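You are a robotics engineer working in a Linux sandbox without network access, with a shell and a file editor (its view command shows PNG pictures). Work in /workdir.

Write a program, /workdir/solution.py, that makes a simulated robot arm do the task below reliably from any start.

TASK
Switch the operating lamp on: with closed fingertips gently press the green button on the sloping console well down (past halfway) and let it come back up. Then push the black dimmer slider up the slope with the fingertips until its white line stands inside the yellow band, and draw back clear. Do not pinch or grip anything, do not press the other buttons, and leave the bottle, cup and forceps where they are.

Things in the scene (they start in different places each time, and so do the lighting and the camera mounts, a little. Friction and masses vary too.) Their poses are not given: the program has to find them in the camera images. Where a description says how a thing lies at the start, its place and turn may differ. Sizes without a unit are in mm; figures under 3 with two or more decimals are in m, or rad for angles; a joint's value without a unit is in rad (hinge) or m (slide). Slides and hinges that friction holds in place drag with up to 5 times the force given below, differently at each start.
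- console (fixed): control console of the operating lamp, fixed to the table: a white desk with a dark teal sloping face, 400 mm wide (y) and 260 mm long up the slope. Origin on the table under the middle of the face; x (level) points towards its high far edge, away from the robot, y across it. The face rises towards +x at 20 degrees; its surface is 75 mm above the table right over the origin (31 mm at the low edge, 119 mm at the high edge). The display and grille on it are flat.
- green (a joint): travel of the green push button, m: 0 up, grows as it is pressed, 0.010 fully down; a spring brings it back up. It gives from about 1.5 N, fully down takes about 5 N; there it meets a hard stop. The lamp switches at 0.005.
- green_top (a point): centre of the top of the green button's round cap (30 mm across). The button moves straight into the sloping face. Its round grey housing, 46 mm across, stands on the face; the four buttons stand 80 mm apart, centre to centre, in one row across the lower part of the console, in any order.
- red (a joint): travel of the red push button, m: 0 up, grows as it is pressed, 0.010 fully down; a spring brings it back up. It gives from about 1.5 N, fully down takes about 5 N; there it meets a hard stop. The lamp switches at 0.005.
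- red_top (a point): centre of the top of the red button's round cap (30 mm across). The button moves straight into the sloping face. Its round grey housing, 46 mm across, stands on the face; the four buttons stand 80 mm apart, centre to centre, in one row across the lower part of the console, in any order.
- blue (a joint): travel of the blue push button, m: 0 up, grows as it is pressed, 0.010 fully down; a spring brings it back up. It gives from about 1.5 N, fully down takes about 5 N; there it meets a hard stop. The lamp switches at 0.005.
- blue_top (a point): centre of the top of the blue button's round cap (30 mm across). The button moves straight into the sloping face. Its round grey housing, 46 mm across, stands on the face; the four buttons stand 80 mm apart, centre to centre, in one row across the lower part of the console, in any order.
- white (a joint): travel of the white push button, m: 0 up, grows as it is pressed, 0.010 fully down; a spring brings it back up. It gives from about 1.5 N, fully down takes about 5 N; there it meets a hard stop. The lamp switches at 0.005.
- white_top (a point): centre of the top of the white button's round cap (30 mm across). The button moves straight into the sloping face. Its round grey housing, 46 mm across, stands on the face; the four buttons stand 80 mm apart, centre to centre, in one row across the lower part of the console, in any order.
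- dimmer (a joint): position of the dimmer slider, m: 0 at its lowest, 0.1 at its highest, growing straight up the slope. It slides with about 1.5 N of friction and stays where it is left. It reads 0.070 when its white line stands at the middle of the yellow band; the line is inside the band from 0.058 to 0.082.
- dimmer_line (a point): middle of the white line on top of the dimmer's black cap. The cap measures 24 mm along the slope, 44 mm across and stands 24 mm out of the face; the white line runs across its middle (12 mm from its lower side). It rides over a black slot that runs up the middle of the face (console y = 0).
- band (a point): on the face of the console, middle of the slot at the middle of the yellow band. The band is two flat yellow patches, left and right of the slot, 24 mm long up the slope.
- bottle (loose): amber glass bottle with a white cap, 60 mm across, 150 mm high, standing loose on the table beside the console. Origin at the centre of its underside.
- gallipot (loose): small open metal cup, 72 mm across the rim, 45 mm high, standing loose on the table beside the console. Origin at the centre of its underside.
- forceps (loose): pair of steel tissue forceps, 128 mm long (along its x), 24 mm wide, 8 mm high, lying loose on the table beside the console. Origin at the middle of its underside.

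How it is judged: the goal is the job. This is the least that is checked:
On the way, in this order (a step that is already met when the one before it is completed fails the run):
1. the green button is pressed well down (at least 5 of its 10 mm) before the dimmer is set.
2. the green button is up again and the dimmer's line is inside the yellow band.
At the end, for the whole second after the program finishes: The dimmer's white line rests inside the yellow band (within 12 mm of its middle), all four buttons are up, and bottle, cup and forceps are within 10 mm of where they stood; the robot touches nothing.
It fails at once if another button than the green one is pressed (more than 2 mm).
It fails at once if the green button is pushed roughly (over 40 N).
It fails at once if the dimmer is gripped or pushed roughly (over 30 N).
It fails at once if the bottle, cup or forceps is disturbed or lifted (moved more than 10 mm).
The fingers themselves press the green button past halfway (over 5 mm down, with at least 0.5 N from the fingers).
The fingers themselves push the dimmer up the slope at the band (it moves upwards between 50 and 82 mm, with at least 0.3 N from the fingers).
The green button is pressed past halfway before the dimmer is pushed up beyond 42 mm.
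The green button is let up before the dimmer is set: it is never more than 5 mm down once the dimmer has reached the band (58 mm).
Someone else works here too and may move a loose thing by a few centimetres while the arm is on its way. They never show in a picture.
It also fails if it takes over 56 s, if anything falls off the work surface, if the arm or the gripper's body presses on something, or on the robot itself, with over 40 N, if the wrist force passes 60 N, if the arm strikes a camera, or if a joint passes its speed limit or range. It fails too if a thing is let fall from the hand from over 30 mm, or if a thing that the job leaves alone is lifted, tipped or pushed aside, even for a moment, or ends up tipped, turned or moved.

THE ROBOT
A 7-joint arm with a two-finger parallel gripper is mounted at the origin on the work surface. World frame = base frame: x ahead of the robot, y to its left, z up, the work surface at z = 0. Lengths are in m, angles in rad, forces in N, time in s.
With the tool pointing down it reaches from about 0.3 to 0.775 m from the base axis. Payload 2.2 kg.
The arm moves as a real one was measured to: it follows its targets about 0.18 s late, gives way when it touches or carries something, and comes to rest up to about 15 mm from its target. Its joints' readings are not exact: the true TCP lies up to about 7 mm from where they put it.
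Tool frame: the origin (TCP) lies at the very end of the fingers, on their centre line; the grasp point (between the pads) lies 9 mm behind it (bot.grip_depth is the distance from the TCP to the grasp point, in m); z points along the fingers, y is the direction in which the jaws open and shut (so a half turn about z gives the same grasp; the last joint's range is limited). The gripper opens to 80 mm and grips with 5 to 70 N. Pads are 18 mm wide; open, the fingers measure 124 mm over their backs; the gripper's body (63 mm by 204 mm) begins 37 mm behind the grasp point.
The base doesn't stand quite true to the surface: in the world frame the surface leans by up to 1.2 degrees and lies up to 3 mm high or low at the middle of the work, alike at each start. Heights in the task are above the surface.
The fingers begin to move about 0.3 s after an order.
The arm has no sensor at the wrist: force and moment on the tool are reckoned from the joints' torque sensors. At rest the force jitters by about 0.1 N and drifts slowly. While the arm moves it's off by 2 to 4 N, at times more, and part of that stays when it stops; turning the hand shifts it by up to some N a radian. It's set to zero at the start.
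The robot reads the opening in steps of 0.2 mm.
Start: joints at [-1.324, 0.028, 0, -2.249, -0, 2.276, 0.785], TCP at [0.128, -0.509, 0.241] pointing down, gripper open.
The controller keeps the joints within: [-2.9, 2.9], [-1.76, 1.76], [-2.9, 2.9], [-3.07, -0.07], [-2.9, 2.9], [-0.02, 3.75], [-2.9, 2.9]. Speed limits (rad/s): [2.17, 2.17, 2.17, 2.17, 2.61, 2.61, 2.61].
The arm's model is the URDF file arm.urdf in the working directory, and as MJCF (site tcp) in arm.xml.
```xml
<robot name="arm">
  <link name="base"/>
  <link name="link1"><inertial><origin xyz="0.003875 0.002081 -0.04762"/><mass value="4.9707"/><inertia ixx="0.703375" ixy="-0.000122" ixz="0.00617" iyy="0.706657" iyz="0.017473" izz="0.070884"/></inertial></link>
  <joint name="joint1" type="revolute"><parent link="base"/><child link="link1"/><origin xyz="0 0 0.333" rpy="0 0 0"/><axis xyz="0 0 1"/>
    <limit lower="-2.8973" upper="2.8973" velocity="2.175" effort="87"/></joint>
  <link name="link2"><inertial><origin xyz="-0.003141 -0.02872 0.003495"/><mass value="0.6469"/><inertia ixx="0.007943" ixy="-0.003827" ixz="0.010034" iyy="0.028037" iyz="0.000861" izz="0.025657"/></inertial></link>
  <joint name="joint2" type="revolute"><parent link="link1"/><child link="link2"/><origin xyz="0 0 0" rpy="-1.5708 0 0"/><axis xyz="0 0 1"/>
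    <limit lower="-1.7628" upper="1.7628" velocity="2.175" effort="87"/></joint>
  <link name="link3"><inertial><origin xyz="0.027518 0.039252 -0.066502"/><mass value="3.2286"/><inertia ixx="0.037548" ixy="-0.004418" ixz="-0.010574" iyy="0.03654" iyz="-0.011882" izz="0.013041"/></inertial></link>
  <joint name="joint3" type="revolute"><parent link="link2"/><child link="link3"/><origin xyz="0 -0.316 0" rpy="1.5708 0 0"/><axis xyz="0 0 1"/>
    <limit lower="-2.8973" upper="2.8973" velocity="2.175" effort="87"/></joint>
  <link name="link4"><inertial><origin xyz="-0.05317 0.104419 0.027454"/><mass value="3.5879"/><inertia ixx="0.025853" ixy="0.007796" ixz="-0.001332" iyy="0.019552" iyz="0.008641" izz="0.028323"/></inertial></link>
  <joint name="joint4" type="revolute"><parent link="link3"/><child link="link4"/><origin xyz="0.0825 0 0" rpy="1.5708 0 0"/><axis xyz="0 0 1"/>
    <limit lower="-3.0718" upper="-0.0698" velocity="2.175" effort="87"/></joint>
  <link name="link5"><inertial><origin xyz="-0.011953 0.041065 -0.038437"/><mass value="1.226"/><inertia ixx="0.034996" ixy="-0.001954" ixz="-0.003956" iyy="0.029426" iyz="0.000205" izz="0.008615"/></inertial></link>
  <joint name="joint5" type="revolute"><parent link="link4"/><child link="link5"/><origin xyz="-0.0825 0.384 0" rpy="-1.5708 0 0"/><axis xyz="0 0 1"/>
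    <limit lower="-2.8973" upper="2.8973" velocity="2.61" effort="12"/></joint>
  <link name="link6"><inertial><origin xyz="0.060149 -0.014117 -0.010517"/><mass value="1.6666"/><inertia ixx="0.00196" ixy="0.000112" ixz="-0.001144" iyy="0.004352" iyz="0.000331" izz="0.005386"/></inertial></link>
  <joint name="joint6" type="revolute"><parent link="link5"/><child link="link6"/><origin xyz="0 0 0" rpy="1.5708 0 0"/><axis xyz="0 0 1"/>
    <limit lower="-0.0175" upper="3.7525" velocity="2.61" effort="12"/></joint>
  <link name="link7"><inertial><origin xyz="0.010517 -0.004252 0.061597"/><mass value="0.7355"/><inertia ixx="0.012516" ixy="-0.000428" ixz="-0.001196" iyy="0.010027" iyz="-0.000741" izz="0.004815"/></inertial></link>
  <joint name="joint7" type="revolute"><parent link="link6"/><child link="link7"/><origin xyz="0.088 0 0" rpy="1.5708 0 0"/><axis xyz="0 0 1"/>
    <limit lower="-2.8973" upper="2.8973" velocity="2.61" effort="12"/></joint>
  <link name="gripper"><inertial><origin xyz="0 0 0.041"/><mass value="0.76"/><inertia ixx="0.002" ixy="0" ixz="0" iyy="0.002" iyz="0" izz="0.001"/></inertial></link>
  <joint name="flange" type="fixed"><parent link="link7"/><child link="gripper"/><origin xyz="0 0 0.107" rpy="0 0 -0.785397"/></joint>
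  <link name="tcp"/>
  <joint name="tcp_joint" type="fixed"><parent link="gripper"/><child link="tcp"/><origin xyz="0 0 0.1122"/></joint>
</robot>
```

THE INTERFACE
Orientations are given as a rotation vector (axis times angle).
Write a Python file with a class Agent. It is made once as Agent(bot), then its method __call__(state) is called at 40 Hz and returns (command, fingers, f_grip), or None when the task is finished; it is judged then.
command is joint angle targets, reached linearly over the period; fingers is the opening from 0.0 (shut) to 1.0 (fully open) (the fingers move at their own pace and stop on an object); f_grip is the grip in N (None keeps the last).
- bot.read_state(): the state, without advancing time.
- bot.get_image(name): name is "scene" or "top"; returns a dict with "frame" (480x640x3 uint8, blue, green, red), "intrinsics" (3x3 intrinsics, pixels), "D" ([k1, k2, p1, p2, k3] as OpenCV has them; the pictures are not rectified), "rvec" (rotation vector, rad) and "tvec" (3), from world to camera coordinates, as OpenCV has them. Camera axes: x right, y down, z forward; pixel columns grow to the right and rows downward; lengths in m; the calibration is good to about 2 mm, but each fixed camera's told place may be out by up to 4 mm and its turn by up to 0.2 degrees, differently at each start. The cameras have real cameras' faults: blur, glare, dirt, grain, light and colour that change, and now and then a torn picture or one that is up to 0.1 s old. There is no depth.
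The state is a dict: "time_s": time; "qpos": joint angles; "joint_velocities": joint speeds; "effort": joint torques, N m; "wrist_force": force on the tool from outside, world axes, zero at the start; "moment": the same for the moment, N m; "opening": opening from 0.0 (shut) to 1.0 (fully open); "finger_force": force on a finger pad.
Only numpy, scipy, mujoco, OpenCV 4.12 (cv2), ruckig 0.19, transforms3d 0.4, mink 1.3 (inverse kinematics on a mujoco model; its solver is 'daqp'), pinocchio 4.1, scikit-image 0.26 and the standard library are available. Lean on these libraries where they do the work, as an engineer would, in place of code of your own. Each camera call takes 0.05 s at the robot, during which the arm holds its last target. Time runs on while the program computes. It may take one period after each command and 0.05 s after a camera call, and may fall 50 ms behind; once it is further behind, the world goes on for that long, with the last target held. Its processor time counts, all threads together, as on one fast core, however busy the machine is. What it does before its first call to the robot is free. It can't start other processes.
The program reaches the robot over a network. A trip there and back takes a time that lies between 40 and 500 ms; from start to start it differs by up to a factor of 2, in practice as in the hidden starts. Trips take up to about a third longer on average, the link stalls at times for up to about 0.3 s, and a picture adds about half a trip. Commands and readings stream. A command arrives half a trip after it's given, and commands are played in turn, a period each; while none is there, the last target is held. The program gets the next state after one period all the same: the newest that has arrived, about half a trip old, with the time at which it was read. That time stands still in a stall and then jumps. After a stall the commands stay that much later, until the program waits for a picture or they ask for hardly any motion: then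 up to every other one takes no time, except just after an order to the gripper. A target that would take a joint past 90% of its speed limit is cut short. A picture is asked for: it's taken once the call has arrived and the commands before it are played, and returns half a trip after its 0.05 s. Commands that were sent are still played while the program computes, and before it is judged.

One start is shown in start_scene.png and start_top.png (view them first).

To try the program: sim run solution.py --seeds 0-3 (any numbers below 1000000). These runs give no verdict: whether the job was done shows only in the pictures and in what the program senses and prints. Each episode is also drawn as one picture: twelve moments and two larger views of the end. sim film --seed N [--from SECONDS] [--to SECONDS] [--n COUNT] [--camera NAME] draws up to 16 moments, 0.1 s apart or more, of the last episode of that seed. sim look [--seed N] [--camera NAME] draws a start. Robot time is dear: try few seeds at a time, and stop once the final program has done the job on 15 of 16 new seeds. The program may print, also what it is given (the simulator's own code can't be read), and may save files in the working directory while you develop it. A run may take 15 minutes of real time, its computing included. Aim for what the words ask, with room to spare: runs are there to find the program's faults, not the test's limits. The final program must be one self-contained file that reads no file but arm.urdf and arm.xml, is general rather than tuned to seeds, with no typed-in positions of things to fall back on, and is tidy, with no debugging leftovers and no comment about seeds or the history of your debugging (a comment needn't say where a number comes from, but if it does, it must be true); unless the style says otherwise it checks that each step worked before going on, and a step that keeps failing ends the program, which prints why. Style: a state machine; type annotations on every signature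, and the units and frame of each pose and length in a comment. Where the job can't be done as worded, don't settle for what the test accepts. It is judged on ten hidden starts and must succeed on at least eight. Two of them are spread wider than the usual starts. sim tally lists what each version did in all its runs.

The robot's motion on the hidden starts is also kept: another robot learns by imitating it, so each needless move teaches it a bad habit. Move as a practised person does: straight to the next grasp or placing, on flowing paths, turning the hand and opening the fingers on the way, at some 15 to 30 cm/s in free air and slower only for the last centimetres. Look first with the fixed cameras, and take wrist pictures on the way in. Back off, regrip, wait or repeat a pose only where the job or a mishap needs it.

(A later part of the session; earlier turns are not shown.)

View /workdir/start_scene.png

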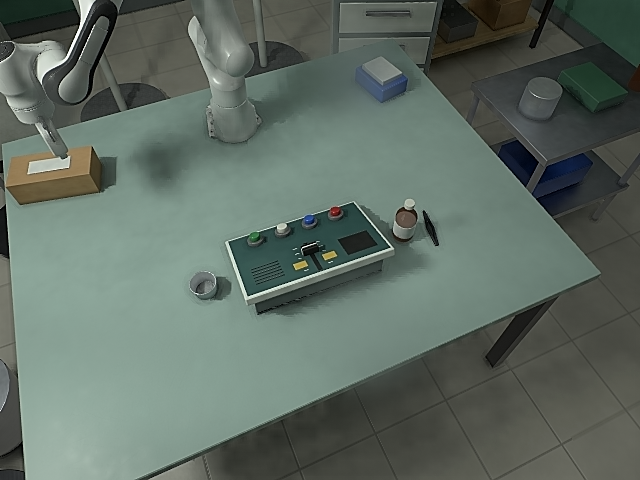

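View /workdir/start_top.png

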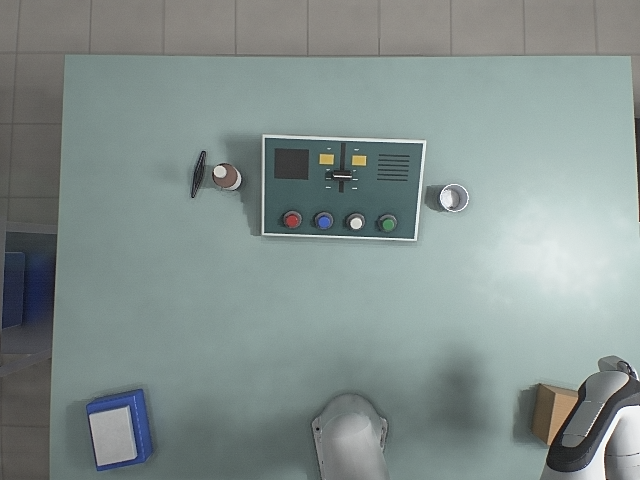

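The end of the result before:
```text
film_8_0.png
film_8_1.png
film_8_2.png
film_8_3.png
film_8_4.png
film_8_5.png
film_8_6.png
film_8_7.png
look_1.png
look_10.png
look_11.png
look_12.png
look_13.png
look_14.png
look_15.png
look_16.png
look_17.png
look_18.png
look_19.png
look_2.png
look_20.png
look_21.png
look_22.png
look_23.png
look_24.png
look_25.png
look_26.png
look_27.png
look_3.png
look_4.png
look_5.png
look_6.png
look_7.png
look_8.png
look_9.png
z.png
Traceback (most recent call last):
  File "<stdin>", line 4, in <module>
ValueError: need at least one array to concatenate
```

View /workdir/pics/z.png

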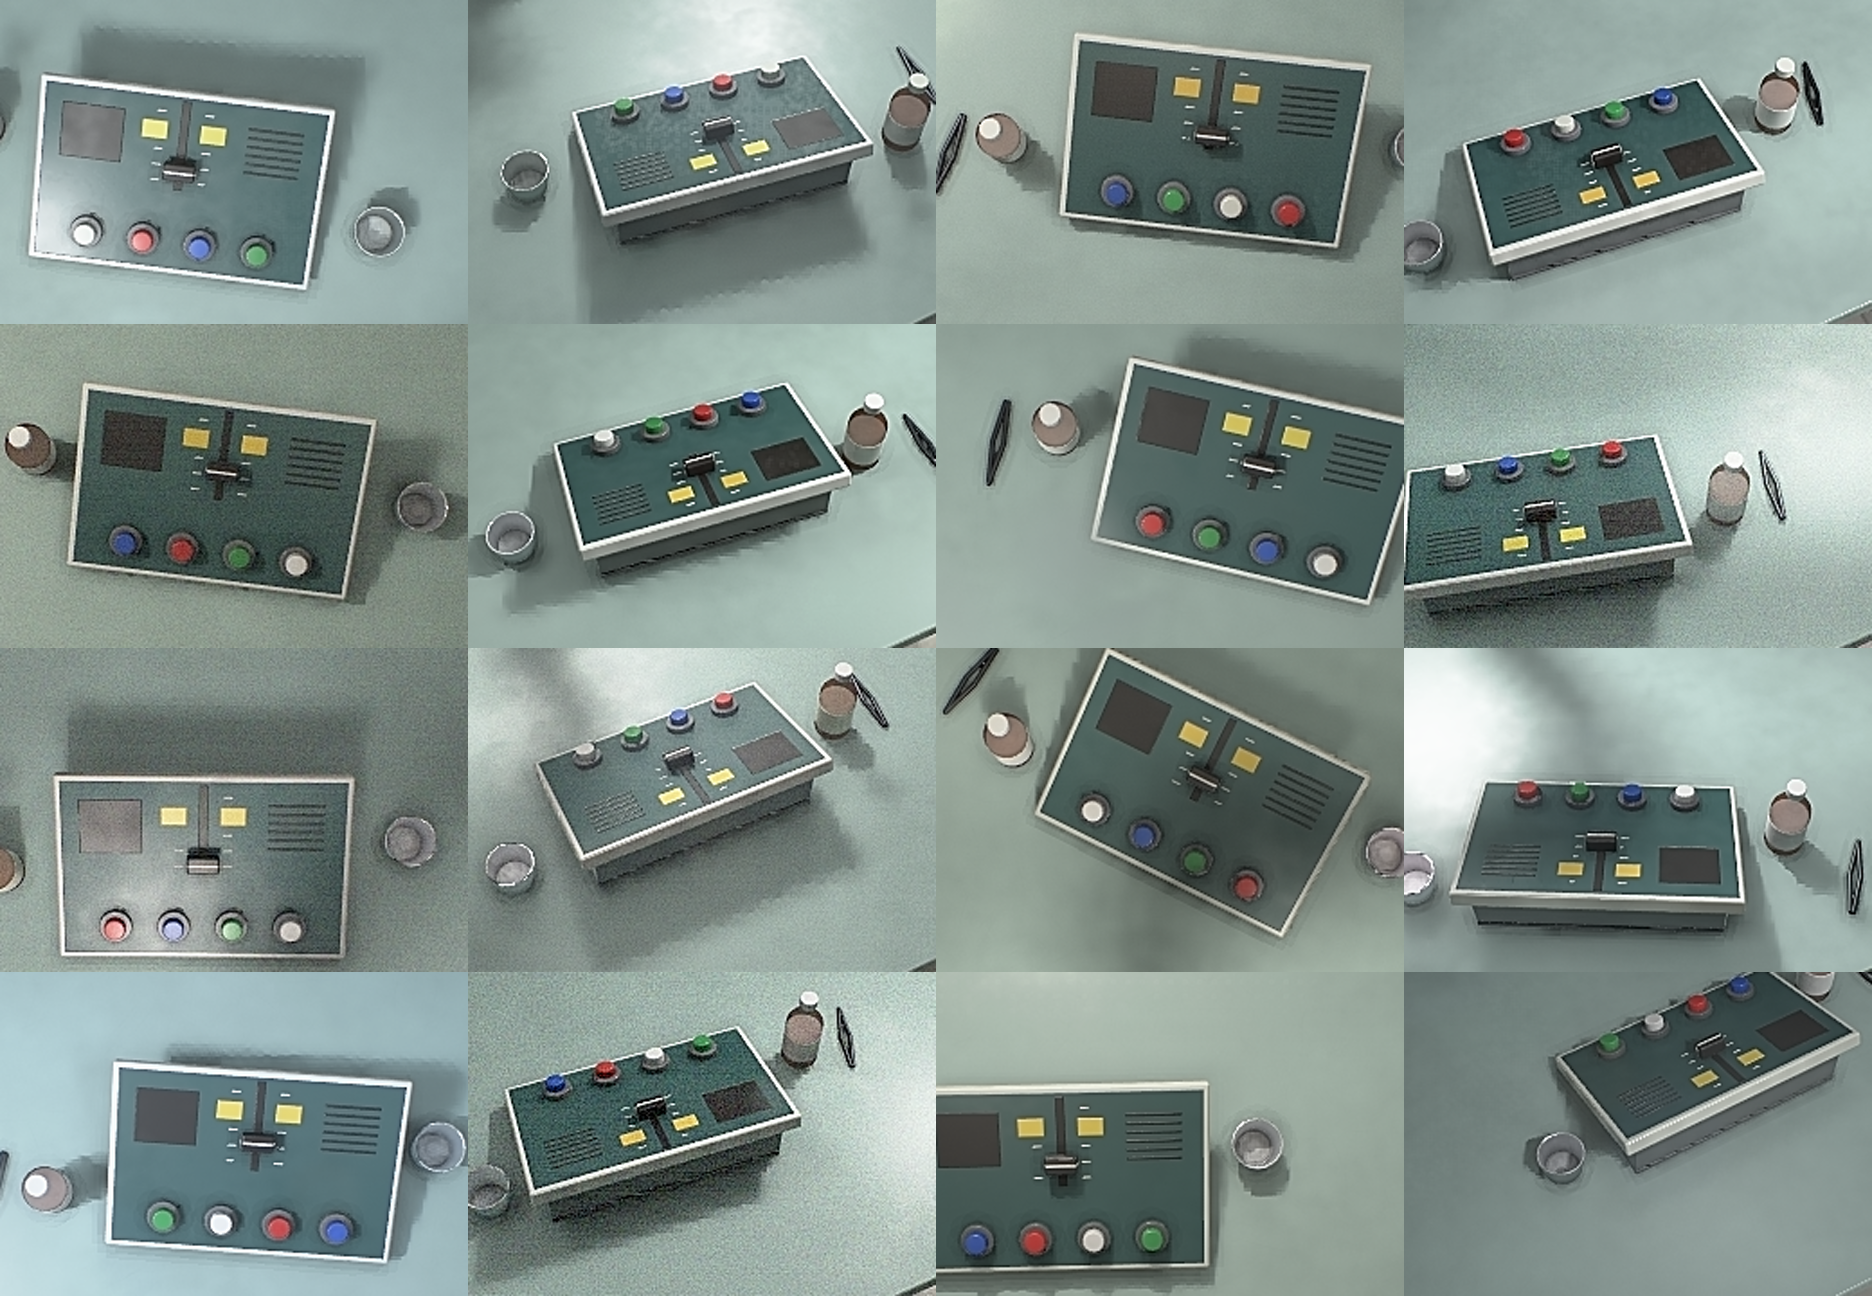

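```bash
cd /workdir; python - <<'E'
import cv2,glob,numpy as np
ims=[cv2.imread(f'pics/look_{i}.png')[60:320,110:580] for i in range(4,28)]
cv2.imwrite('pics/z.png',np.vstack([np.hstack(ims[i:i+4]) for i in range(0,24,4)]))
E
```

View /workdir/pics/z.png

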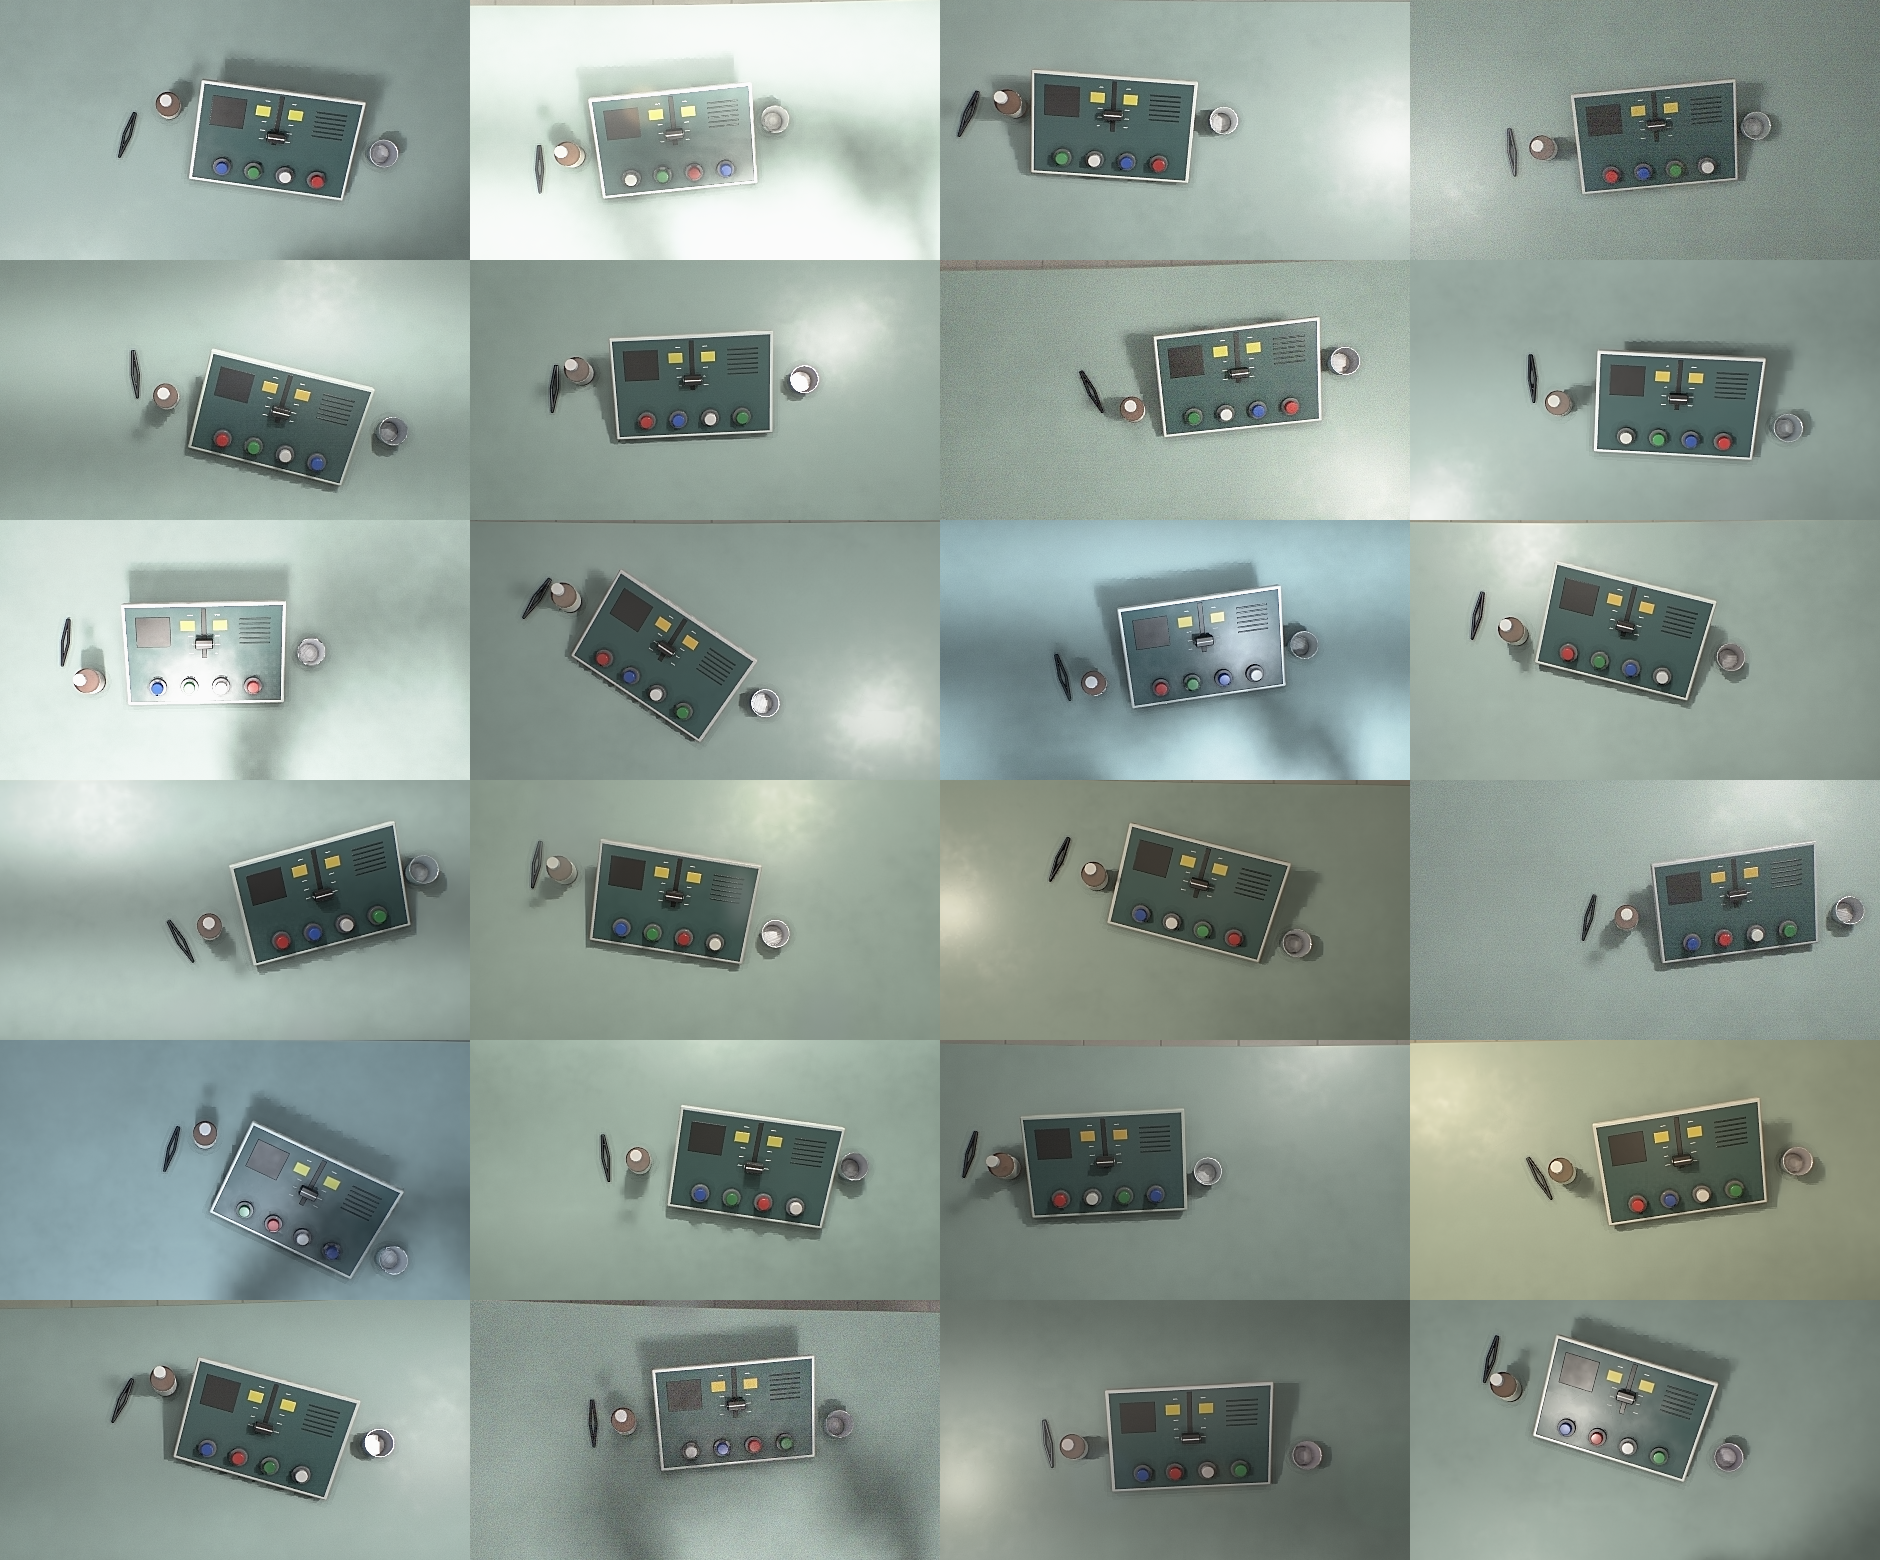

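```bash
cd /workdir; cat > dev/meas.py <<'E'
import pickle,glob,cv2,numpy as np
from scipy.spatial.transform import Rotation as Rot
from scipy.optimize import least_squares
from scipy.ndimage import map_coordinates, gaussian_filter
np.set_printoptions(precision=4,suppress=True,linewidth=150)
def proj(im,P): return cv2.projectPoints(np.ascontiguousarray(P,float).reshape(-1,3),np.array(im['rvec'],float),np.array(im['tvec'],float),np.array(im['intrinsics']),np.array(im['D'],float))[0].reshape(-1,2)
def back(im,uv,z):
    n=cv2.undistortPoints(np.array(uv,float).reshape(-1,1,2),np.array(im['intrinsics']),np.array(im['D'],float)).reshape(-1,2)
    R=cv2.Rodrigues(np.array(im['rvec']))[0]; c=-R.T@im['tvec']; d=np.c_[n,np.ones(len(n))]@R
    return c+d*((z-c[2])/d[:,2])[:,None]
def W(p,F):
    R=Rot.from_euler('xyz',[p[4],p[5],p[3]]).as_matrix()@Rot.from_euler('y',-20,degrees=True).as_matrix()
    return F@R.T+[p[0],p[1],p[2]]
def fit(im):
    f=im['frame'].astype(np.float32); Y=np.minimum(f[...,1],f[...,2])-f[...,0]; g=f.mean(2)
    n,l,st,c=cv2.connectedComponentsWithStats((gaussian_filter(Y,1)>45).astype(np.uint8))
    P=back(im,c[1:],0.1); a=st[1:,4]
    ok=[i for i in range(n-1) if 30<a[i]<300 and .4<P[i,0]<.9 and abs(P[i,1])<.4]
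    A,B=sorted([P[i] for i in ok],key=lambda p:p[1]); d=B-A; yaw=np.arctan2(-d[0],d[1]); m=(A+B)/2
    p=np.array([m[0]-.071*np.cos(yaw),m[1]-.071*np.sin(yaw),.075,yaw,0,0])
    t=np.linspace(-.9,.9,30); F=[];N=[]
    for sg in(1,-1):
        F+=[(sg*.122,u*.192,0) for u in t]+[(u*.122,sg*.192,0) for u in t]; N+=[(sg,0,0)]*30+[(0,sg,0)]*30
    F=np.array(F);N=np.array(N,float)
    for rng in(.016,.008,.005):
        o=np.arange(-rng,rng,.0003)
        uv=proj(im,W(p,(F[:,None]+N[:,None]*o[None,:,None]).reshape(-1,3)))
        pr=map_coordinates(g,uv.T[::-1],order=1).reshape(len(F),-1); gr=np.gradient(gaussian_filter(pr,(0,4)),axis=1)
        k=gr.argmax(1); obs=uv.reshape(len(F),-1,2)[np.arange(len(F)),k]
        T=np.cross(N,[0,0,1]); tt=proj(im,W(p,F+T*.001))-proj(im,W(p,F)); nn=np.c_[tt[:,1],-tt[:,0]]; nn/=np.linalg.norm(nn,axis=1)[:,None]
        r=least_squares(lambda p:np.r_[((proj(im,W(p,F))-obs)*nn).sum(1),p[4:]*20],p,loss='soft_l1',f_scale=.3,x_scale=.01); p=r.x
    return p,np.median(abs(r.fun))
def rect(im,p,h):
    s,y=np.meshgrid(np.arange(.14,-.14001,-.0005),np.arange(.21,-.21001,-.0005),indexing='ij')
    uv=proj(im,W(p,np.c_[s.ravel(),y.ravel(),np.full(s.size,h)])).reshape(*s.shape,2).astype(np.float32)
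    return cv2.remap(im['frame'],uv[...,0],uv[...,1],cv2.INTER_CUBIC).astype(np.float32)
if __name__=='__main__':
    acc={'top':[],'scene':[]}
    for f in sorted(glob.glob('data/g*.pkl')):
        for c,im in pickle.load(open(f,'rb'))[:2]:
            try: p,e=fit(im)
            except Exception as ex: print(ex); continue
            print(c,p,e); acc[c].append(rect(im,p,0))
    cv2.imwrite('pics/z.png',np.vstack([np.mean(acc[c],0) for c in acc]))
    np.savez('data/mean.npz',**{c:np.array(acc[c]) for c in acc})
E
python dev/meas.py
```

View /workdir/pics/z.png

```text
top [ 0.5739  0.1034  0.0763 -0.1426  0.0135  0.0012] 0.15857360751643396
scene [ 0.5763  0.0984  0.0738 -0.1444  0.0088 -0.0022] 0.08352677949608417
top [ 0.6141 -0.0118  0.0787 -0.093   0.0021 -0.0042] 0.1440331573976032
scene [ 0.6127 -0.0096  0.0744 -0.0915  0.0053 -0.0045] 0.13411562173693714
top [ 0.5974  0.0375  0.0789 -0.1082  0.0074 -0.0039] 0.15200049448490405
scene [ 0.5907  0.0416  0.0745 -0.1086  0.0112 -0.0039] 0.12219279848973119
top [ 0.6073 -0.0973  0.0766 -0.2372  0.0072 -0.0044] 0.09339760857765012
scene [ 0.599  -0.0975  0.0802 -0.2369  0.006   0.0008] 0.1530036103265741
top [ 0.5281  0.055   0.0782  0.0024 -0.0029 -0.0024] 0.1410144970583026
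scene [ 0.53    0.0565  0.0756  0.0039  0.0064 -0.0064] 0.07985376831020745
top [ 0.6325 -0.0024  0.0749 -0.4525  0.0056  0.0013] 0.07954350678297929
scene [ 0.632  -0.0004  0.0791 -0.4475  0.0062  0.0013] 0.17909284529584812
top [ 0.5515 -0.0105  0.0736 -0.0843  0.0054 -0.0026] 0.15518444256074826
scene [ 0.5502 -0.0123  0.0759 -0.0788  0.0066 -0.0014] 0.1294293015397907
top [ 0.5342  0.184   0.077   0.0484  0.009  -0.0149] 0.08216602374316498
scene [ 0.5335  0.1876  0.0786  0.0438  0.0059 -0.0024] 0.07881368804829122
[ WARN:0@4.178] global loadsave.cpp:1063 imwrite_ Unsupported depth image for selected encoder is fallbacked to CV_8U.
```

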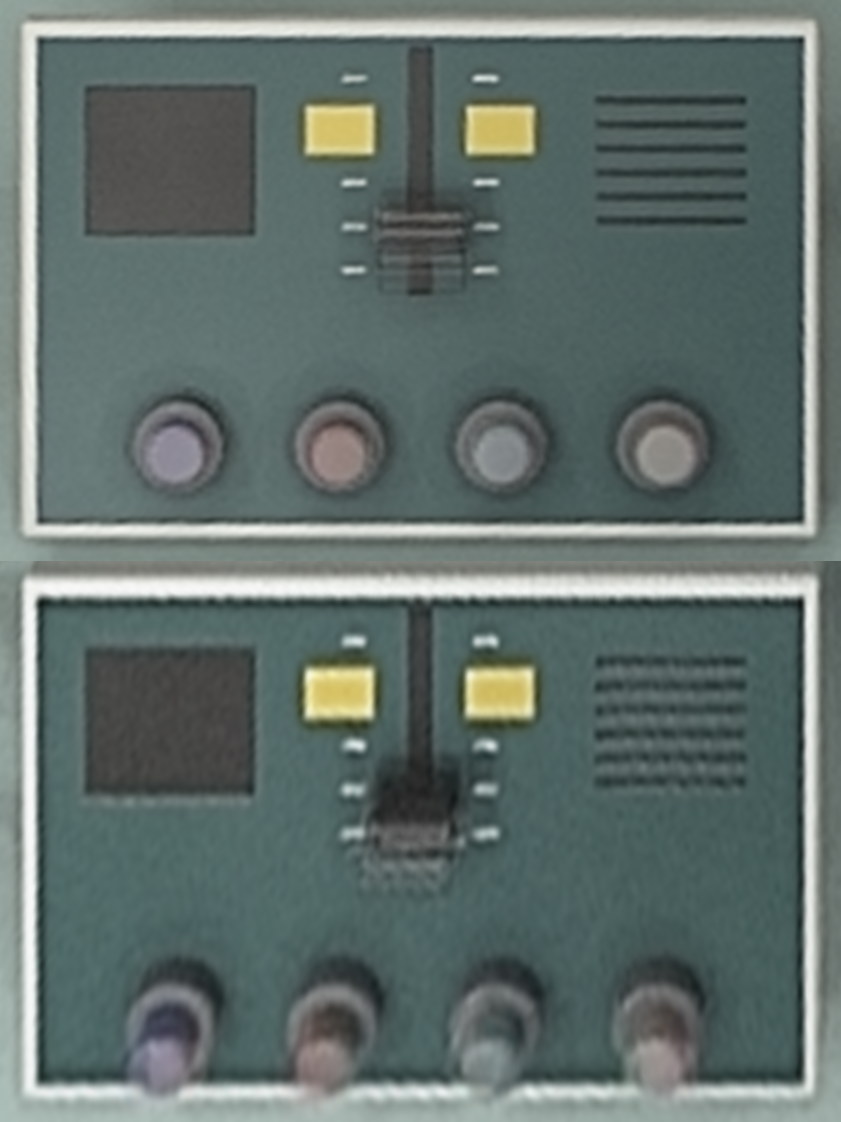

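```bash
cd /workdir; cat > dev/meas2.py <<'E'
from meas import *
rows={'top':[],'scene':[]}; out=[]
for f in sorted(glob.glob('data/g*.pkl')):
    d=pickle.load(open(f,'rb'))[:2]; ps=[fit(im)[0] for c,im in d]
    cen=[]
    for (c,im),p in zip(d,ps):
        r=rect(im,p,.024); rows[c].append(np.vstack([r[130:370,320:520],r[390:500,240:440]]))
        cc=[]
        for h in (.022,.028):
            r=gaussian_filter(rect(im,p,h),(2,2,0)).mean(2); best=None
            k=np.zeros((81,81),np.float32); cv2.circle(k,(40,40),38,-1,-1); cv2.circle(k,(40,40),28,1,-1); k[k<0]*=(k>0).sum()/(k<0).sum()
            m=cv2.filter2D(r,-1,k)[420:465]; i,j=np.unravel_index(m.argmax(),m.shape); cc.append(.14-(420+i)*.0005)
        cen.append(cc)
    a=np.array(cen); dd=a[0]-a[1]; t=dd[0]/(dd[0]-dd[1]); print(a.ravel(),'h',.022+.006*t,'s',a[0,0]+t*(a[0,1]-a[0,0]))
cv2.imwrite('pics/z.png',np.vstack([np.hstack(rows[c]) for c in rows]).clip(0,255).astype(np.uint8))
m=np.load('data/mean.npz')
for c in m:
    a=m[c].mean(0); Y=(np.minimum(a[...,1],a[...,2])-a[...,0]); 
    for sl in (slice(280,400),slice(440,560)):
        y=Y[90:170,sl]; w=y>(y.max()+np.median(Y))/2; i,j=np.nonzero(w); print(c,.14-(i.mean()+90)*.0005,.21-(j.mean()+sl.start)*.0005,np.ptp(i)*.5,np.ptp(j)*.5)
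E
python dev/meas2.py
```

View /workdir/pics/z.png

```text
[-0.0805 -0.079  -0.082  -0.0735] h 0.023285714285714285 s -0.08017857142857142
[-0.0795 -0.078  -0.0815 -0.0735] h 0.023846153846153843 s -0.07903846153846153
[-0.0805 -0.0785 -0.0825 -0.0745] h 0.024 s -0.07983333333333333
[-0.0805 -0.079  -0.0825 -0.075 ] h 0.024 s -0.07999999999999999
[-0.0805 -0.078  -0.083  -0.075 ] h 0.024727272727272726 s -0.07936363636363634
[-0.0805 -0.079  -0.083  -0.075 ] h 0.024307692307692308 s -0.07992307692307692
[-0.0805 -0.0785 -0.083  -0.0745] h 0.024307692307692308 s -0.07973076923076922
[-0.079  -0.0765 -0.081  -0.0725] h 0.024 s -0.07816666666666665
top 0.07527028571428572 0.040213571428571404 25.5 35.5
top 0.07517930629041741 -0.039984420928865394 25.5 35.0
scene 0.07458786549707604 0.04028625730994151 27.0 35.0
scene 0.07449461077844313 -0.039899401197604795 26.0 34.5
```

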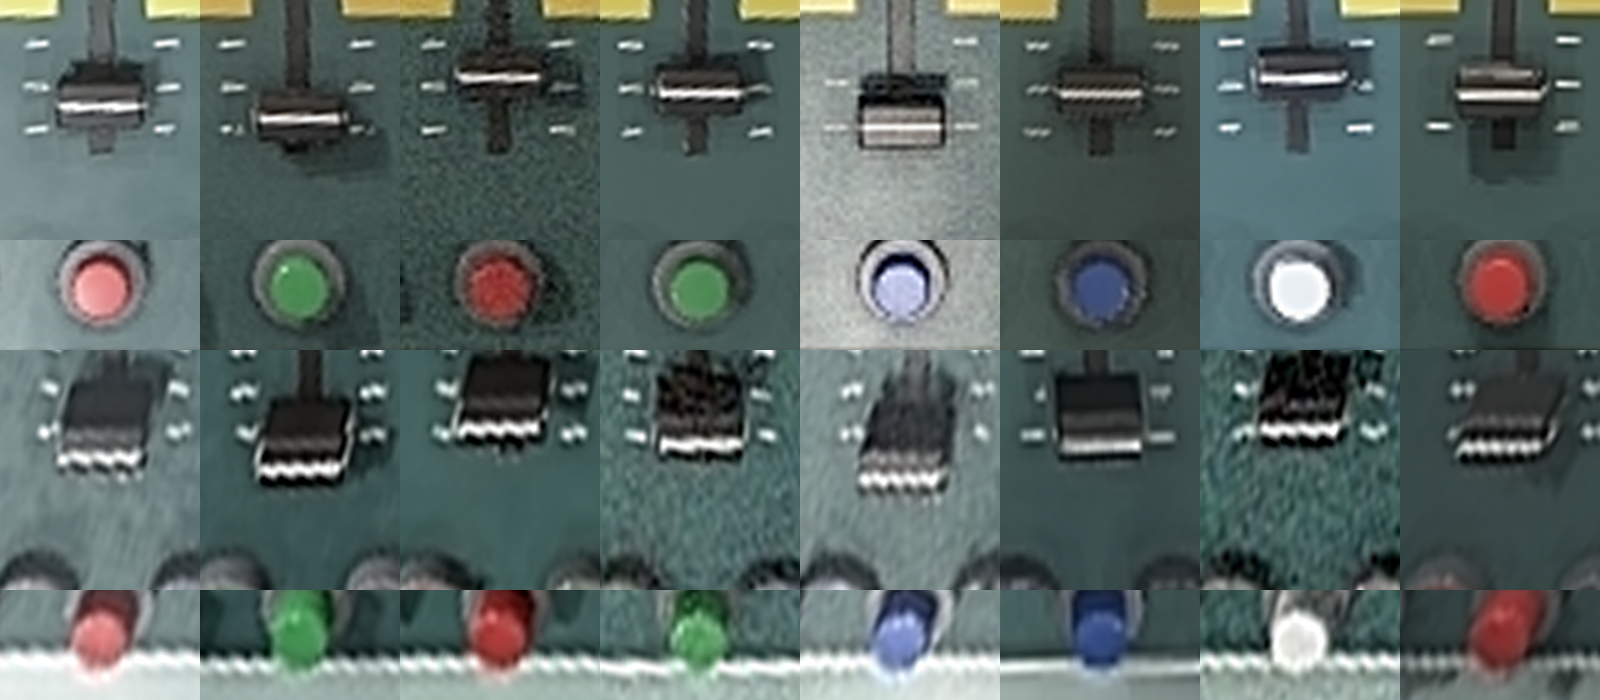

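```bash
cd /workdir; cat > dev/p1.py <<'E'
"""Switch the operating lamp on: press the green button, then push the dimmer into the yellow band.

Units are m, rad, s and N unless a comment says otherwise. Frames:
  world  the robot's base frame.
  face   on the console: origin at the middle of the sloping face, axes (s, y, h) =
         (up the slope, across to the left, out of the face).
"""
from __future__ import annotations

import itertools
from dataclasses import dataclass
from enum import Enum, auto
from typing import Any, Callable

import cv2
import mujoco
import numpy as np
from scipy.interpolate import BSpline
from scipy.ndimage import gaussian_filter1d, map_coordinates
from scipy.optimize import least_squares, linear_sum_assignment
from scipy.spatial.transform import Rotation

Array = np.ndarray
cv2.setNumThreads(1)

# The console's own layout: m, face frame.
SLOPE = np.radians(20.0)                    # rad, face against the table
FACE_HEIGHT = 0.075                         # m, face origin above the table
PANEL_HALF = (0.122, 0.192)                 # (s, y) of the teal panel's edges inside the white rim
BUTTON_S, BUTTON_TOP = -0.080, 0.024        # s of the row, h of a cap that is up
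BUTTON_YS = (-0.12, -0.04, 0.04, 0.12)
BUTTON_TRAVEL = 0.010
BAND_S, PATCH_Y = 0.075, 0.040              # middle of the yellow patches, at y = +-PATCH_Y
PATCH_HALF = (0.012, 0.017)                 # (s, y) half sizes of a patch
CAP_HALF, LINE_H = 0.012, 0.025             # dimmer cap: half length in s, h of its white line
DIMMER_RANGE = (0.005, 0.105)               # s of the line at the dimmer's two stops


@dataclass
class Pose:
    """A frame in the world: origin (m, world) and axes (columns, world)."""
    origin: Array
    axes: Array

    def to_world(self, points: Array) -> Array:
        """Points (m, this frame) -> points (m, world)."""
        return np.asarray(points) @ self.axes.T + self.origin

    def to_local(self, points: Array) -> Array:
        """Points (m, world) -> points (m, this frame)."""
        return (np.asarray(points) - self.origin) @ self.axes


def face_pose(placing: Array) -> Pose:
    """Face frame from the console's placing: x, y, z (m), roll, pitch, yaw (rad), all world."""
    turn = Rotation.from_euler("xyz", placing[3:]) * Rotation.from_euler("y", -SLOPE)
    return Pose(placing[:3], turn.as_matrix())


class Picture:
    """One camera picture with its calibration."""

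    def __init__(self, image: dict[str, Any]) -> None:
        self.bgr = np.asarray(image["frame"], np.float32)
        self.grey = cv2.cvtColor(self.bgr, cv2.COLOR_BGR2GRAY)
        self.yellow = np.minimum(self.bgr[..., 1], self.bgr[..., 2]) - self.bgr[..., 0]
        self.intrinsics = np.asarray(image["intrinsics"], float)
        self.distortion = np.asarray(image["D"], float)
        turn = Rotation.from_rotvec(np.ravel(image["rvec"])).as_matrix()
        self.camera = Pose(-turn.T @ np.ravel(image["tvec"]), turn.T)

    def project(self, points: Array) -> Array:
        """Points (..., 3; m, world) -> pixels (..., 2)."""
        local = self.camera.to_local(points).reshape(-1, 3)
        pixels, _ = cv2.projectPoints(local, np.zeros(3), np.zeros(3), self.intrinsics, self.distortion)
        return pixels.reshape(*points.shape[:-1], 2)

    def on_level(self, pixels: Array, z: float) -> Array:
        """Where the pixels' rays meet the level at height z (m, world); returns m, world."""
        flat = cv2.undistortPoints(pixels.reshape(-1, 1, 2), self.intrinsics, self.distortion)
        rays = np.c_[flat.reshape(-1, 2), np.ones(len(flat))] @ self.camera.axes.T
        return self.camera.origin + rays * ((z - self.camera.origin[2]) / rays[:, 2:])

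    def sample(self, channel: Array, points: Array) -> Array:
        """Values of one channel of the picture at points (..., 3; m, world)."""
        pixels = self.project(points)
        return map_coordinates(channel, [pixels[..., 1], pixels[..., 0]], order=1, mode="nearest")


def grid(s: Array, y: Array, h: float) -> Array:
    """All points (len(s), len(y), 3) at the height h; m, face frame."""
    return np.stack(np.broadcast_arrays(s[:, None], y[None, :], h), axis=-1)


def outline(middle: tuple[float, float], half: tuple[float, float], count: int) -> tuple[Array, Array]:
    """Points (m, face frame) on the sides of a rectangle on the face, and their outward normals."""
    along = np.linspace(-0.85, 0.85, count)
    normals = np.repeat([[1.0, 0, 0], [-1, 0, 0], [0, 1, 0], [0, -1, 0]], count, axis=0)
    unit = normals + np.cross(normals, [0, 0, 1]) * np.tile(along, 4)[:, None]
    return unit * [*half, 0] + [*middle, 0], normals


def guess_placings(picture: Picture) -> list[Array]:
    """Rough placings (see face_pose), one for each pair of yellow blobs spaced like the band's."""
    smooth = cv2.GaussianBlur(picture.yellow, (0, 0), 1.2)
    contrast = cv2.morphologyEx(smooth, cv2.MORPH_TOPHAT, np.ones((25, 25), np.uint8))
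    placings: list[Array] = []
    for level in (55, 35, 20):
        _, _, stats, centres = cv2.connectedComponentsWithStats((contrast > level).astype(np.uint8))
        area = stats[:, cv2.CC_STAT_AREA]
        centres = centres[(area > 25) & (area < 350)]
        if len(centres) < 2:
            continue
        blobs = picture.on_level(centres, FACE_HEIGHT + BAND_S * np.sin(SLOPE))
        for right, left in itertools.permutations(blobs, 2):
            across, middle = left - right, (left + right) / 2
            uphill = np.array([across[1], -across[0], 0.0]) / np.linalg.norm(across)
            if abs(np.linalg.norm(across) - 2 * PATCH_Y) > 0.010 or uphill @ middle < 0:
                continue
            x, y, _ = middle - uphill * BAND_S * np.cos(SLOPE)
            if all(np.hypot(x - known[0], y - known[1]) > 0.01 for known in placings):
                placings.append(np.array([x, y, FACE_HEIGHT, 0, 0, np.arctan2(uphill[1], uphill[0])]))
    return placings


def fit_placing(picture: Picture, placing: Array) -> tuple[Array, float]:
    """Fit a placing to the edges of the rim and the patches; also returns the share that fit."""
    rim, rim_normals = outline((0, 0), PANEL_HALF, 24)
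    left, patch_normals = outline((BAND_S, PATCH_Y), PATCH_HALF, 3)
    right, _ = outline((BAND_S, -PATCH_Y), PATCH_HALF, 3)
    points = np.vstack([rim, left, right])
    brighter = np.vstack([rim_normals, -patch_normals, -patch_normals])
    for reach in (0.016, 0.008, 0.005):     # m, face frame: search to either side of each edge
        face = face_pose(placing)
        offsets = np.linspace(-reach, reach, 41)
        probes = face.to_world(points[:, None] + brighter[:, None] * offsets[:, None])
        rise = gaussian_filter1d(picture.sample(picture.grey, probes), 0.024 / reach, order=1, mode="nearest")
        edges = picture.project(probes[np.arange(len(points)), rise.argmax(axis=1)])
        side = picture.project(face.to_world(points + 0.001 * np.cross(brighter, [0, 0, 1])))
        side -= picture.project(face.to_world(points))
        normals = side[:, ::-1] * [1, -1] / np.linalg.norm(side, axis=1, keepdims=True)

        def misfit(trial: Array) -> Array:
            """Pixels off each edge, then a pull towards a level table at its nominal height."""
            off = np.sum((picture.project(face_pose(trial).to_world(points)) - edges) * normals, axis=1)
            return np.r_[off, 30 * trial[3:5], 60 * (trial[2] - FACE_HEIGHT)]

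        fit = least_squares(misfit, placing, loss="soft_l1", f_scale=0.3, x_scale=0.01, max_nfev=8)
        placing = fit.x
    return placing, float(np.mean(np.abs(fit.fun[:len(points)]) < 0.8))


def locate_console(picture: Picture) -> Array | None:
    """The console's placing as this camera sees it, or None if no guess fits the picture."""
    for guess in guess_placings(picture)[:6]:
        placing, share = fit_placing(picture, guess)
        if share > 0.75:
            return placing
    return None


def button_colours(picture: Picture, face: Pose) -> Array:
    """Mean blue, green, red (4, 3) of the caps' tops, balanced against the console's white rim."""
    spread = np.linspace(-0.007, 0.007, 7)
    caps = face.to_world(np.array([grid(BUTTON_S + spread, y + spread, BUTTON_TOP) for y in BUTTON_YS]))
    rim = face.to_world(outline((0, 0), (PANEL_HALF[0] + 0.004, PANEL_HALF[1] + 0.004), 12)[0])
    channels = cv2.split(picture.bgr)
    white = np.array([np.median(picture.sample(channel, rim)) for channel in channels])
    colours = np.stack([picture.sample(channel, caps).mean(axis=(1, 2)) for channel in channels], axis=1)
    return colours * white.mean() / white


def find_green(colours: list[Array]) -> float | None:
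    """y (m, face frame) of the green button from the cameras' cap colours, or None if unclear."""
    blue, green, red = np.mean(colours, axis=0).T
    greenness = green - np.maximum(blue, red)
    second, best = np.sort(greenness)[-2:]
    return BUTTON_YS[int(greenness.argmax())] if best > 8 and best - second > 8 else None


def read_dimmer(picture: Picture, face: Pose) -> float | None:
    """s (m, face frame) of the dimmer's line: a thin bright ridge on the dark cap. None if unseen."""
    step = 0.0005
    s = np.arange(DIMMER_RANGE[0] - 0.015, DIMMER_RANGE[1] + 0.015, step)
    strip = picture.sample(picture.grey, face.to_world(grid(s, np.linspace(-0.017, 0.017, 18), LINE_H)))
    flank = round(0.005 / step)
    thirds = gaussian_filter1d(strip.reshape(len(s), 3, -1).mean(axis=2), 0.0008 / step, axis=0)
    ridge = thirds[flank:-flank] - np.maximum(thirds[:-2 * flank], thirds[2 * flank:])
    ridge = ridge.min(axis=1)
    best = int(ridge.argmax())
    DBG.append((round(float(ridge[best])), round(float(ridge[np.abs(np.arange(len(ridge))-best)>10].max()))))
    return float(s[flank + best]) if ridge[best] > 8 else None
DBG=[]
E
cat > dev/tp.py <<'E'
import sys,pickle,glob,time,importlib,numpy as np,cv2
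sys.path.insert(0,'.')
P=importlib.import_module(sys.argv[1]); np.set_printoptions(precision=4,suppress=True,linewidth=170)
def one(c,im):
    t=time.process_time(); p=P.Picture(im); g=P.guess_placings(p); pl=P.locate_console(p); t=time.process_time()-t
    if pl is None: print(c,'FAIL',len(g),[P.fit_placing(p,x)[1] for x in g]); return
    f=P.face_pose(pl); col=P.button_colours(p,f); d=P.read_dimmer(p,f)
    print(f'{c:6}',len(g),pl,'%.2f'%P.fit_placing(p,pl)[1],P.find_green([col]),(col[:,1]-col[:,[0,2]].max(1)).round(),d and round(d,4),getattr(P,'DBG',[0])[-1],'%.2fs'%t)
for f in sorted(glob.glob('data/g*.pkl')):
    d=pickle.load(open(f,'rb'))
    for c,im in d: one(c,im)
    print()
for i in range(4,28): one(str(i),dict(d[0][1],frame=cv2.imread(f'pics/look_{i}.png')))
E
python dev/tp.py p1
```

```text
top    3 [ 0.5739  0.1035  0.0766  0.0099 -0.0026 -0.1441] 1.00 -0.12 [ 50. -77. -86.  -0.] 0.0225 (127, 0) 0.04s
scene  1 [ 0.5765  0.0983  0.0743  0.007  -0.0044 -0.1436] 0.99 -0.12 [ 42. -63. -86.   2.] 0.023 (99, 0) 0.04s
top    3 [ 0.5739  0.1035  0.0765  0.01   -0.0025 -0.1442] 1.00 -0.12 [ 50. -77. -87.  -1.] 0.0225 (127, 0) 0.04s
scene  1 [ 0.5763  0.0984  0.0739  0.007  -0.0045 -0.1435] 0.98 -0.12 [ 42. -64. -86.   2.] 0.023 (99, 0) 0.03s

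top    1 [ 0.6143 -0.0117  0.0781 -0.0023 -0.0013 -0.0937] 1.00 0.04 [-97.  -4.  50. -62.] 0.0155 (144, -1) 0.03s
scene  1 [ 0.6128 -0.0095  0.0747  0.0025 -0.005  -0.0901] 0.99 0.04 [-103.   -1.   57.  -67.] 0.017 (145, 32) 0.03s
top    1 [ 0.6143 -0.0117  0.0782 -0.0027 -0.002  -0.0936] 1.00 0.04 [-97.  -4.  50. -62.] 0.016 (144, 0) 0.04s
scene  2 [ 0.6129 -0.0096  0.0748  0.0027 -0.0051 -0.0904] 1.00 0.04 [-104.   -2.   58.  -68.] 0.017 (145, 31) 0.03s

top    1 [ 0.5976  0.0378  0.0788 -0.0017 -0.0031 -0.1096] 1.00 -0.04 [ -6.  42. -89. -62.] 0.0365 (147, 2) 0.04s
scene  4 [ 0.591   0.0416  0.0753  0.0067 -0.0045 -0.1064] 0.99 -0.04 [  -1.   50. -102.  -74.] 0.0375 (145, 19) 0.04s
top    1 [ 0.5975  0.0377  0.0789 -0.0002 -0.0048 -0.1089] 1.00 -0.04 [ -5.  39. -88. -63.] 0.0365 (146, 1) 0.04s
scene  2 [ 0.591   0.0416  0.0752  0.007  -0.0045 -0.1066] 0.99 -0.04 [ -1.  49. -98. -70.] 0.0375 (145, 20) 0.04s

top    1 [ 0.6076 -0.0972  0.0758 -0.0003 -0.0001 -0.2384] 1.00 0.04 [  -5.  -69.   47. -104.] 0.0285 (156, 7) 0.04s
scene  3 [ 0.5989 -0.0974  0.0802  0.0053  0.0003 -0.2364] 1.00 0.04 [  -3.  -74.   50. -118.] 0.0295 (143, 12) 0.03s
top    1 [ 0.6075 -0.0971  0.0758 -0.0004  0.0001 -0.2384] 1.00 0.04 [  -5.  -69.   47. -104.] 0.0285 (156, 7) 0.03s
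scene  1 [ 0.5988 -0.0974  0.0803  0.0064 -0.     -0.2366] 1.00 0.04 [  -0.  -66.   50. -103.] 0.03 (137, 12) 0.04s

top    1 [ 0.528   0.0548  0.0784 -0.0005 -0.0033  0.0022] 1.00 -0.04 [ -2.  30. -40. -65.] 0.012 (71, 0) 0.04s
scene  1 [ 0.5305  0.0564  0.0766  0.0041 -0.0069  0.0041] 0.99 -0.04 [ -4.  37. -57. -88.] 0.0125 (89, 1) 0.03s
top    1 [ 0.528   0.0549  0.0785 -0.0003 -0.0047  0.0021] 1.00 -0.04 [ -2.  28. -40. -65.] 0.012 (71, 0) 0.04s
scene  1 [ 0.5307  0.0563  0.0769  0.0034 -0.0071  0.0045] 0.99 -0.04 [ -5.  36. -55. -87.] 0.0125 (90, 2) 0.03s

top    1 [ 0.6325 -0.0024  0.0749  0.0051 -0.001  -0.453 ] 1.00 -0.04 [-65.  28. -50.  -7.] 0.0285 (115, 1) 0.03s
scene  1 [ 0.6317 -0.0005  0.0792  0.0096  0.0017 -0.4478] 0.98 -0.04 [-80.  31. -53.  -8.] 0.029 (90, 11) 0.04s
top    1 [ 0.6325 -0.0024  0.0749  0.0047 -0.0018 -0.4532] 1.00 -0.04 [-66.  28. -50.  -7.] 0.0285 (116, 1) 0.03s
scene  1 [ 0.6317 -0.0005  0.0792  0.01    0.0015 -0.4477] 1.00 -0.04 [-82.  32. -53.  -8.] 0.029 (91, 11) 0.04s

top    5 [ 0.5516 -0.0104  0.0734  0.0009 -0.0003 -0.0849] 1.00 0.12 [ -92. -122.   -4.   55.] 0.036 (154, 13) 0.03s
scene  4 [ 0.5503 -0.0122  0.0763  0.0021 -0.0028 -0.0775] 0.98 0.12 [ -72. -103.   -1.   53.] 0.037 (148, 22) 0.04s
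top    5 [ 0.5516 -0.0104  0.0734  0.0011 -0.0006 -0.085 ] 1.00 0.12 [ -92. -122.   -4.   55.] 0.036 (154, 13) 0.04s
scene  5 [ 0.5503 -0.0123  0.0762  0.0022 -0.0031 -0.077 ] 0.97 0.12 [ -73. -108.   -2.   55.] 0.037 (153, 18) 0.04s

top    1 [ 0.5344  0.1841  0.0772  0.006  -0.0117  0.0478] 1.00 -0.12 [  47.   -8. -109.  -69.] 0.0275 (154, 44) 0.04s
scene  1 [ 0.5341  0.1873  0.0795  0.0045 -0.004   0.045 ] 1.00 -0.12 [ 35.  -5. -82. -53.] 0.0285 (115, 16) 0.04s
top    1 [ 0.5344  0.1841  0.0772  0.0064 -0.012   0.0479] 1.00 -0.12 [  47.   -9. -110.  -69.] 0.028 (153, 44) 0.04s
scene  1 [ 0.5341  0.1873  0.0795  0.0045 -0.004   0.0448] 1.00 -0.12 [ 35.  -5. -82. -53.] 0.0285 (114, 16) 0.04s

4      3 [ 0.5669 -0.0715  0.0493  0.0313 -0.0447 -0.114 ] 1.00 0.04 [-111.   -5.   46.  -77.] 0.016 (153, 9) 0.04s
5      1 [ 0.5617  0.1007  0.051   0.0022 -0.0115  0.1302] 1.00 0.04 [-51. -62.  42.   0.] 0.025 (92, -1) 0.04s
6      1 [ 0.5911  0.1823  0.0726  0.0396 -0.0186 -0.0409] 1.00 0.12 [-104.  -76.   -5.   45.] 0.0375 (151, 5) 0.04s
7      1 [ 0.5721 -0.0023  0.0605  0.0102 -0.0379  0.1227] 1.00 -0.04 [  -4.   44.  -66. -102.] 0.04 (115, 3) 0.03s
8      2 [ 0.5214 -0.0794  0.0636  0.0345 -0.0394 -0.2159] 1.00 0.04 [ -61.   -9.   42. -102.] 0.025 (136, 34) 0.03s
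9      2 [ 0.6003  0.0577  0.0596  0.0131 -0.0153  0.0745] 1.00 -0.12 [ 43.  -8. -73. -96.] 0.022 (149, 10) 0.04s
10     1 [ 0.6231 -0.1298  0.0622 -0.0056 -0.0062  0.1368] 1.00 0.12 [-113.  -76.   -5.   49.] 0.0195 (134, 1) 0.04s
11     1 [ 0.5522 -0.0513  0.071   0.0139 -0.041  -0.025 ] 1.00 0.04 [-120.  -72.   59.   -3.] 0.025 (155, 10) 0.03s
12     2 [ 0.5794  0.1026  0.0557  0.0011 -0.0307  0.0471] 0.97 None [-77.   0.   3. -80.] 0.033 (32, 1) 0.04s
13     1 [ 0.57    0.1366  0.0621  0.0355 -0.006  -0.5627] 1.00 -0.12 [ 42.  -3. -54. -80.] 0.032 (132, 5) 0.03s
14     3 [ 0.5982 -0.0455  0.0578  0.0368 -0.0446  0.1748] 1.00 0.04 [ -3. -46.  30. -85.] 0.0245 (63, 1) 0.03s
15     1 [ 0.6312  0.0823  0.0782  0.0496 -0.0058 -0.2159] 1.00 0.04 [  -4.  -62.   41. -106.] 0.021 (144, 3) 0.04s
16     1 [ 0.6279 -0.1816  0.0867 -0.0008 -0.0122  0.2901] 1.00 -0.12 [ 40.  -7. -64. -95.] 0.008 (130, 6) 0.04s
17     1 [ 0.6066  0.107   0.0557  0.0355 -0.0332 -0.1326] 1.00 0.04 [ -7. -93.  45. -68.] 0.0245 (137, 11) 0.04s
18     1 [ 0.6321 -0.0231  0.0672  0.0187 -0.0117 -0.2285] 1.00 -0.04 [-81.  41.  -5. -53.] 0.03 (113, 0) 0.04s
19     4 [ 0.6141 -0.2001  0.0492  0.006  -0.0283  0.1651] 1.00 -0.12 [  40.   -6. -106.  -56.] 0.0295 (126, 22) 0.04s
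20     1 [ 0.5186 -0.1426  0.0459  0.0486 -0.0242 -0.414 ] 1.00 0.12 [-40.  -6. -67.  14.] 0.0305 (80, 0) 0.04s
21     1 [ 0.6    -0.0917  0.0545  0.0244 -0.023  -0.1173] 1.00 0.04 [ -11. -105.   40.  -66.] 0.007 (154, 29) 0.03s
22     1 [ 0.6013  0.1995  0.0587  0.0041 -0.0177  0.0776] 1.00 -0.04 [-48.  30.  -6. -82.] 0.013 (94, 0) 0.04s
23     1 [ 0.6061 -0.0613  0.0815 -0.0153 -0.0242  0.1774] 1.00 -0.12 [  43.   -8.  -53. -109.] 0.015 (126, -1) 0.04s
24     1 [ 0.592  -0.0409  0.0773  0.0156 -0.002  -0.2463] 1.00 -0.04 [ -5.  36. -97. -62.] 0.0085 (138, 0) 0.04s
25     1 [ 0.6354 -0.0494  0.0511  0.0491 -0.01    0.123 ] 1.00 -0.12 [ 27. -69. -39.  -4.] 0.0275 (113, 9) 0.04s
26     1 [ 0.57   -0.01    0.0773  0.0118 -0.0364  0.0763] 1.00 -0.12 [ 32.  -9. -71. -44.] 0.0055 (111, 4) 0.04s
27     1 [ 0.6346  0.0854  0.0925  0.0238 -0.0374 -0.2697] 1.00 -0.12 [ 41.  -4. -54. -39.] 0.038 (70, 2) 0.04s
```

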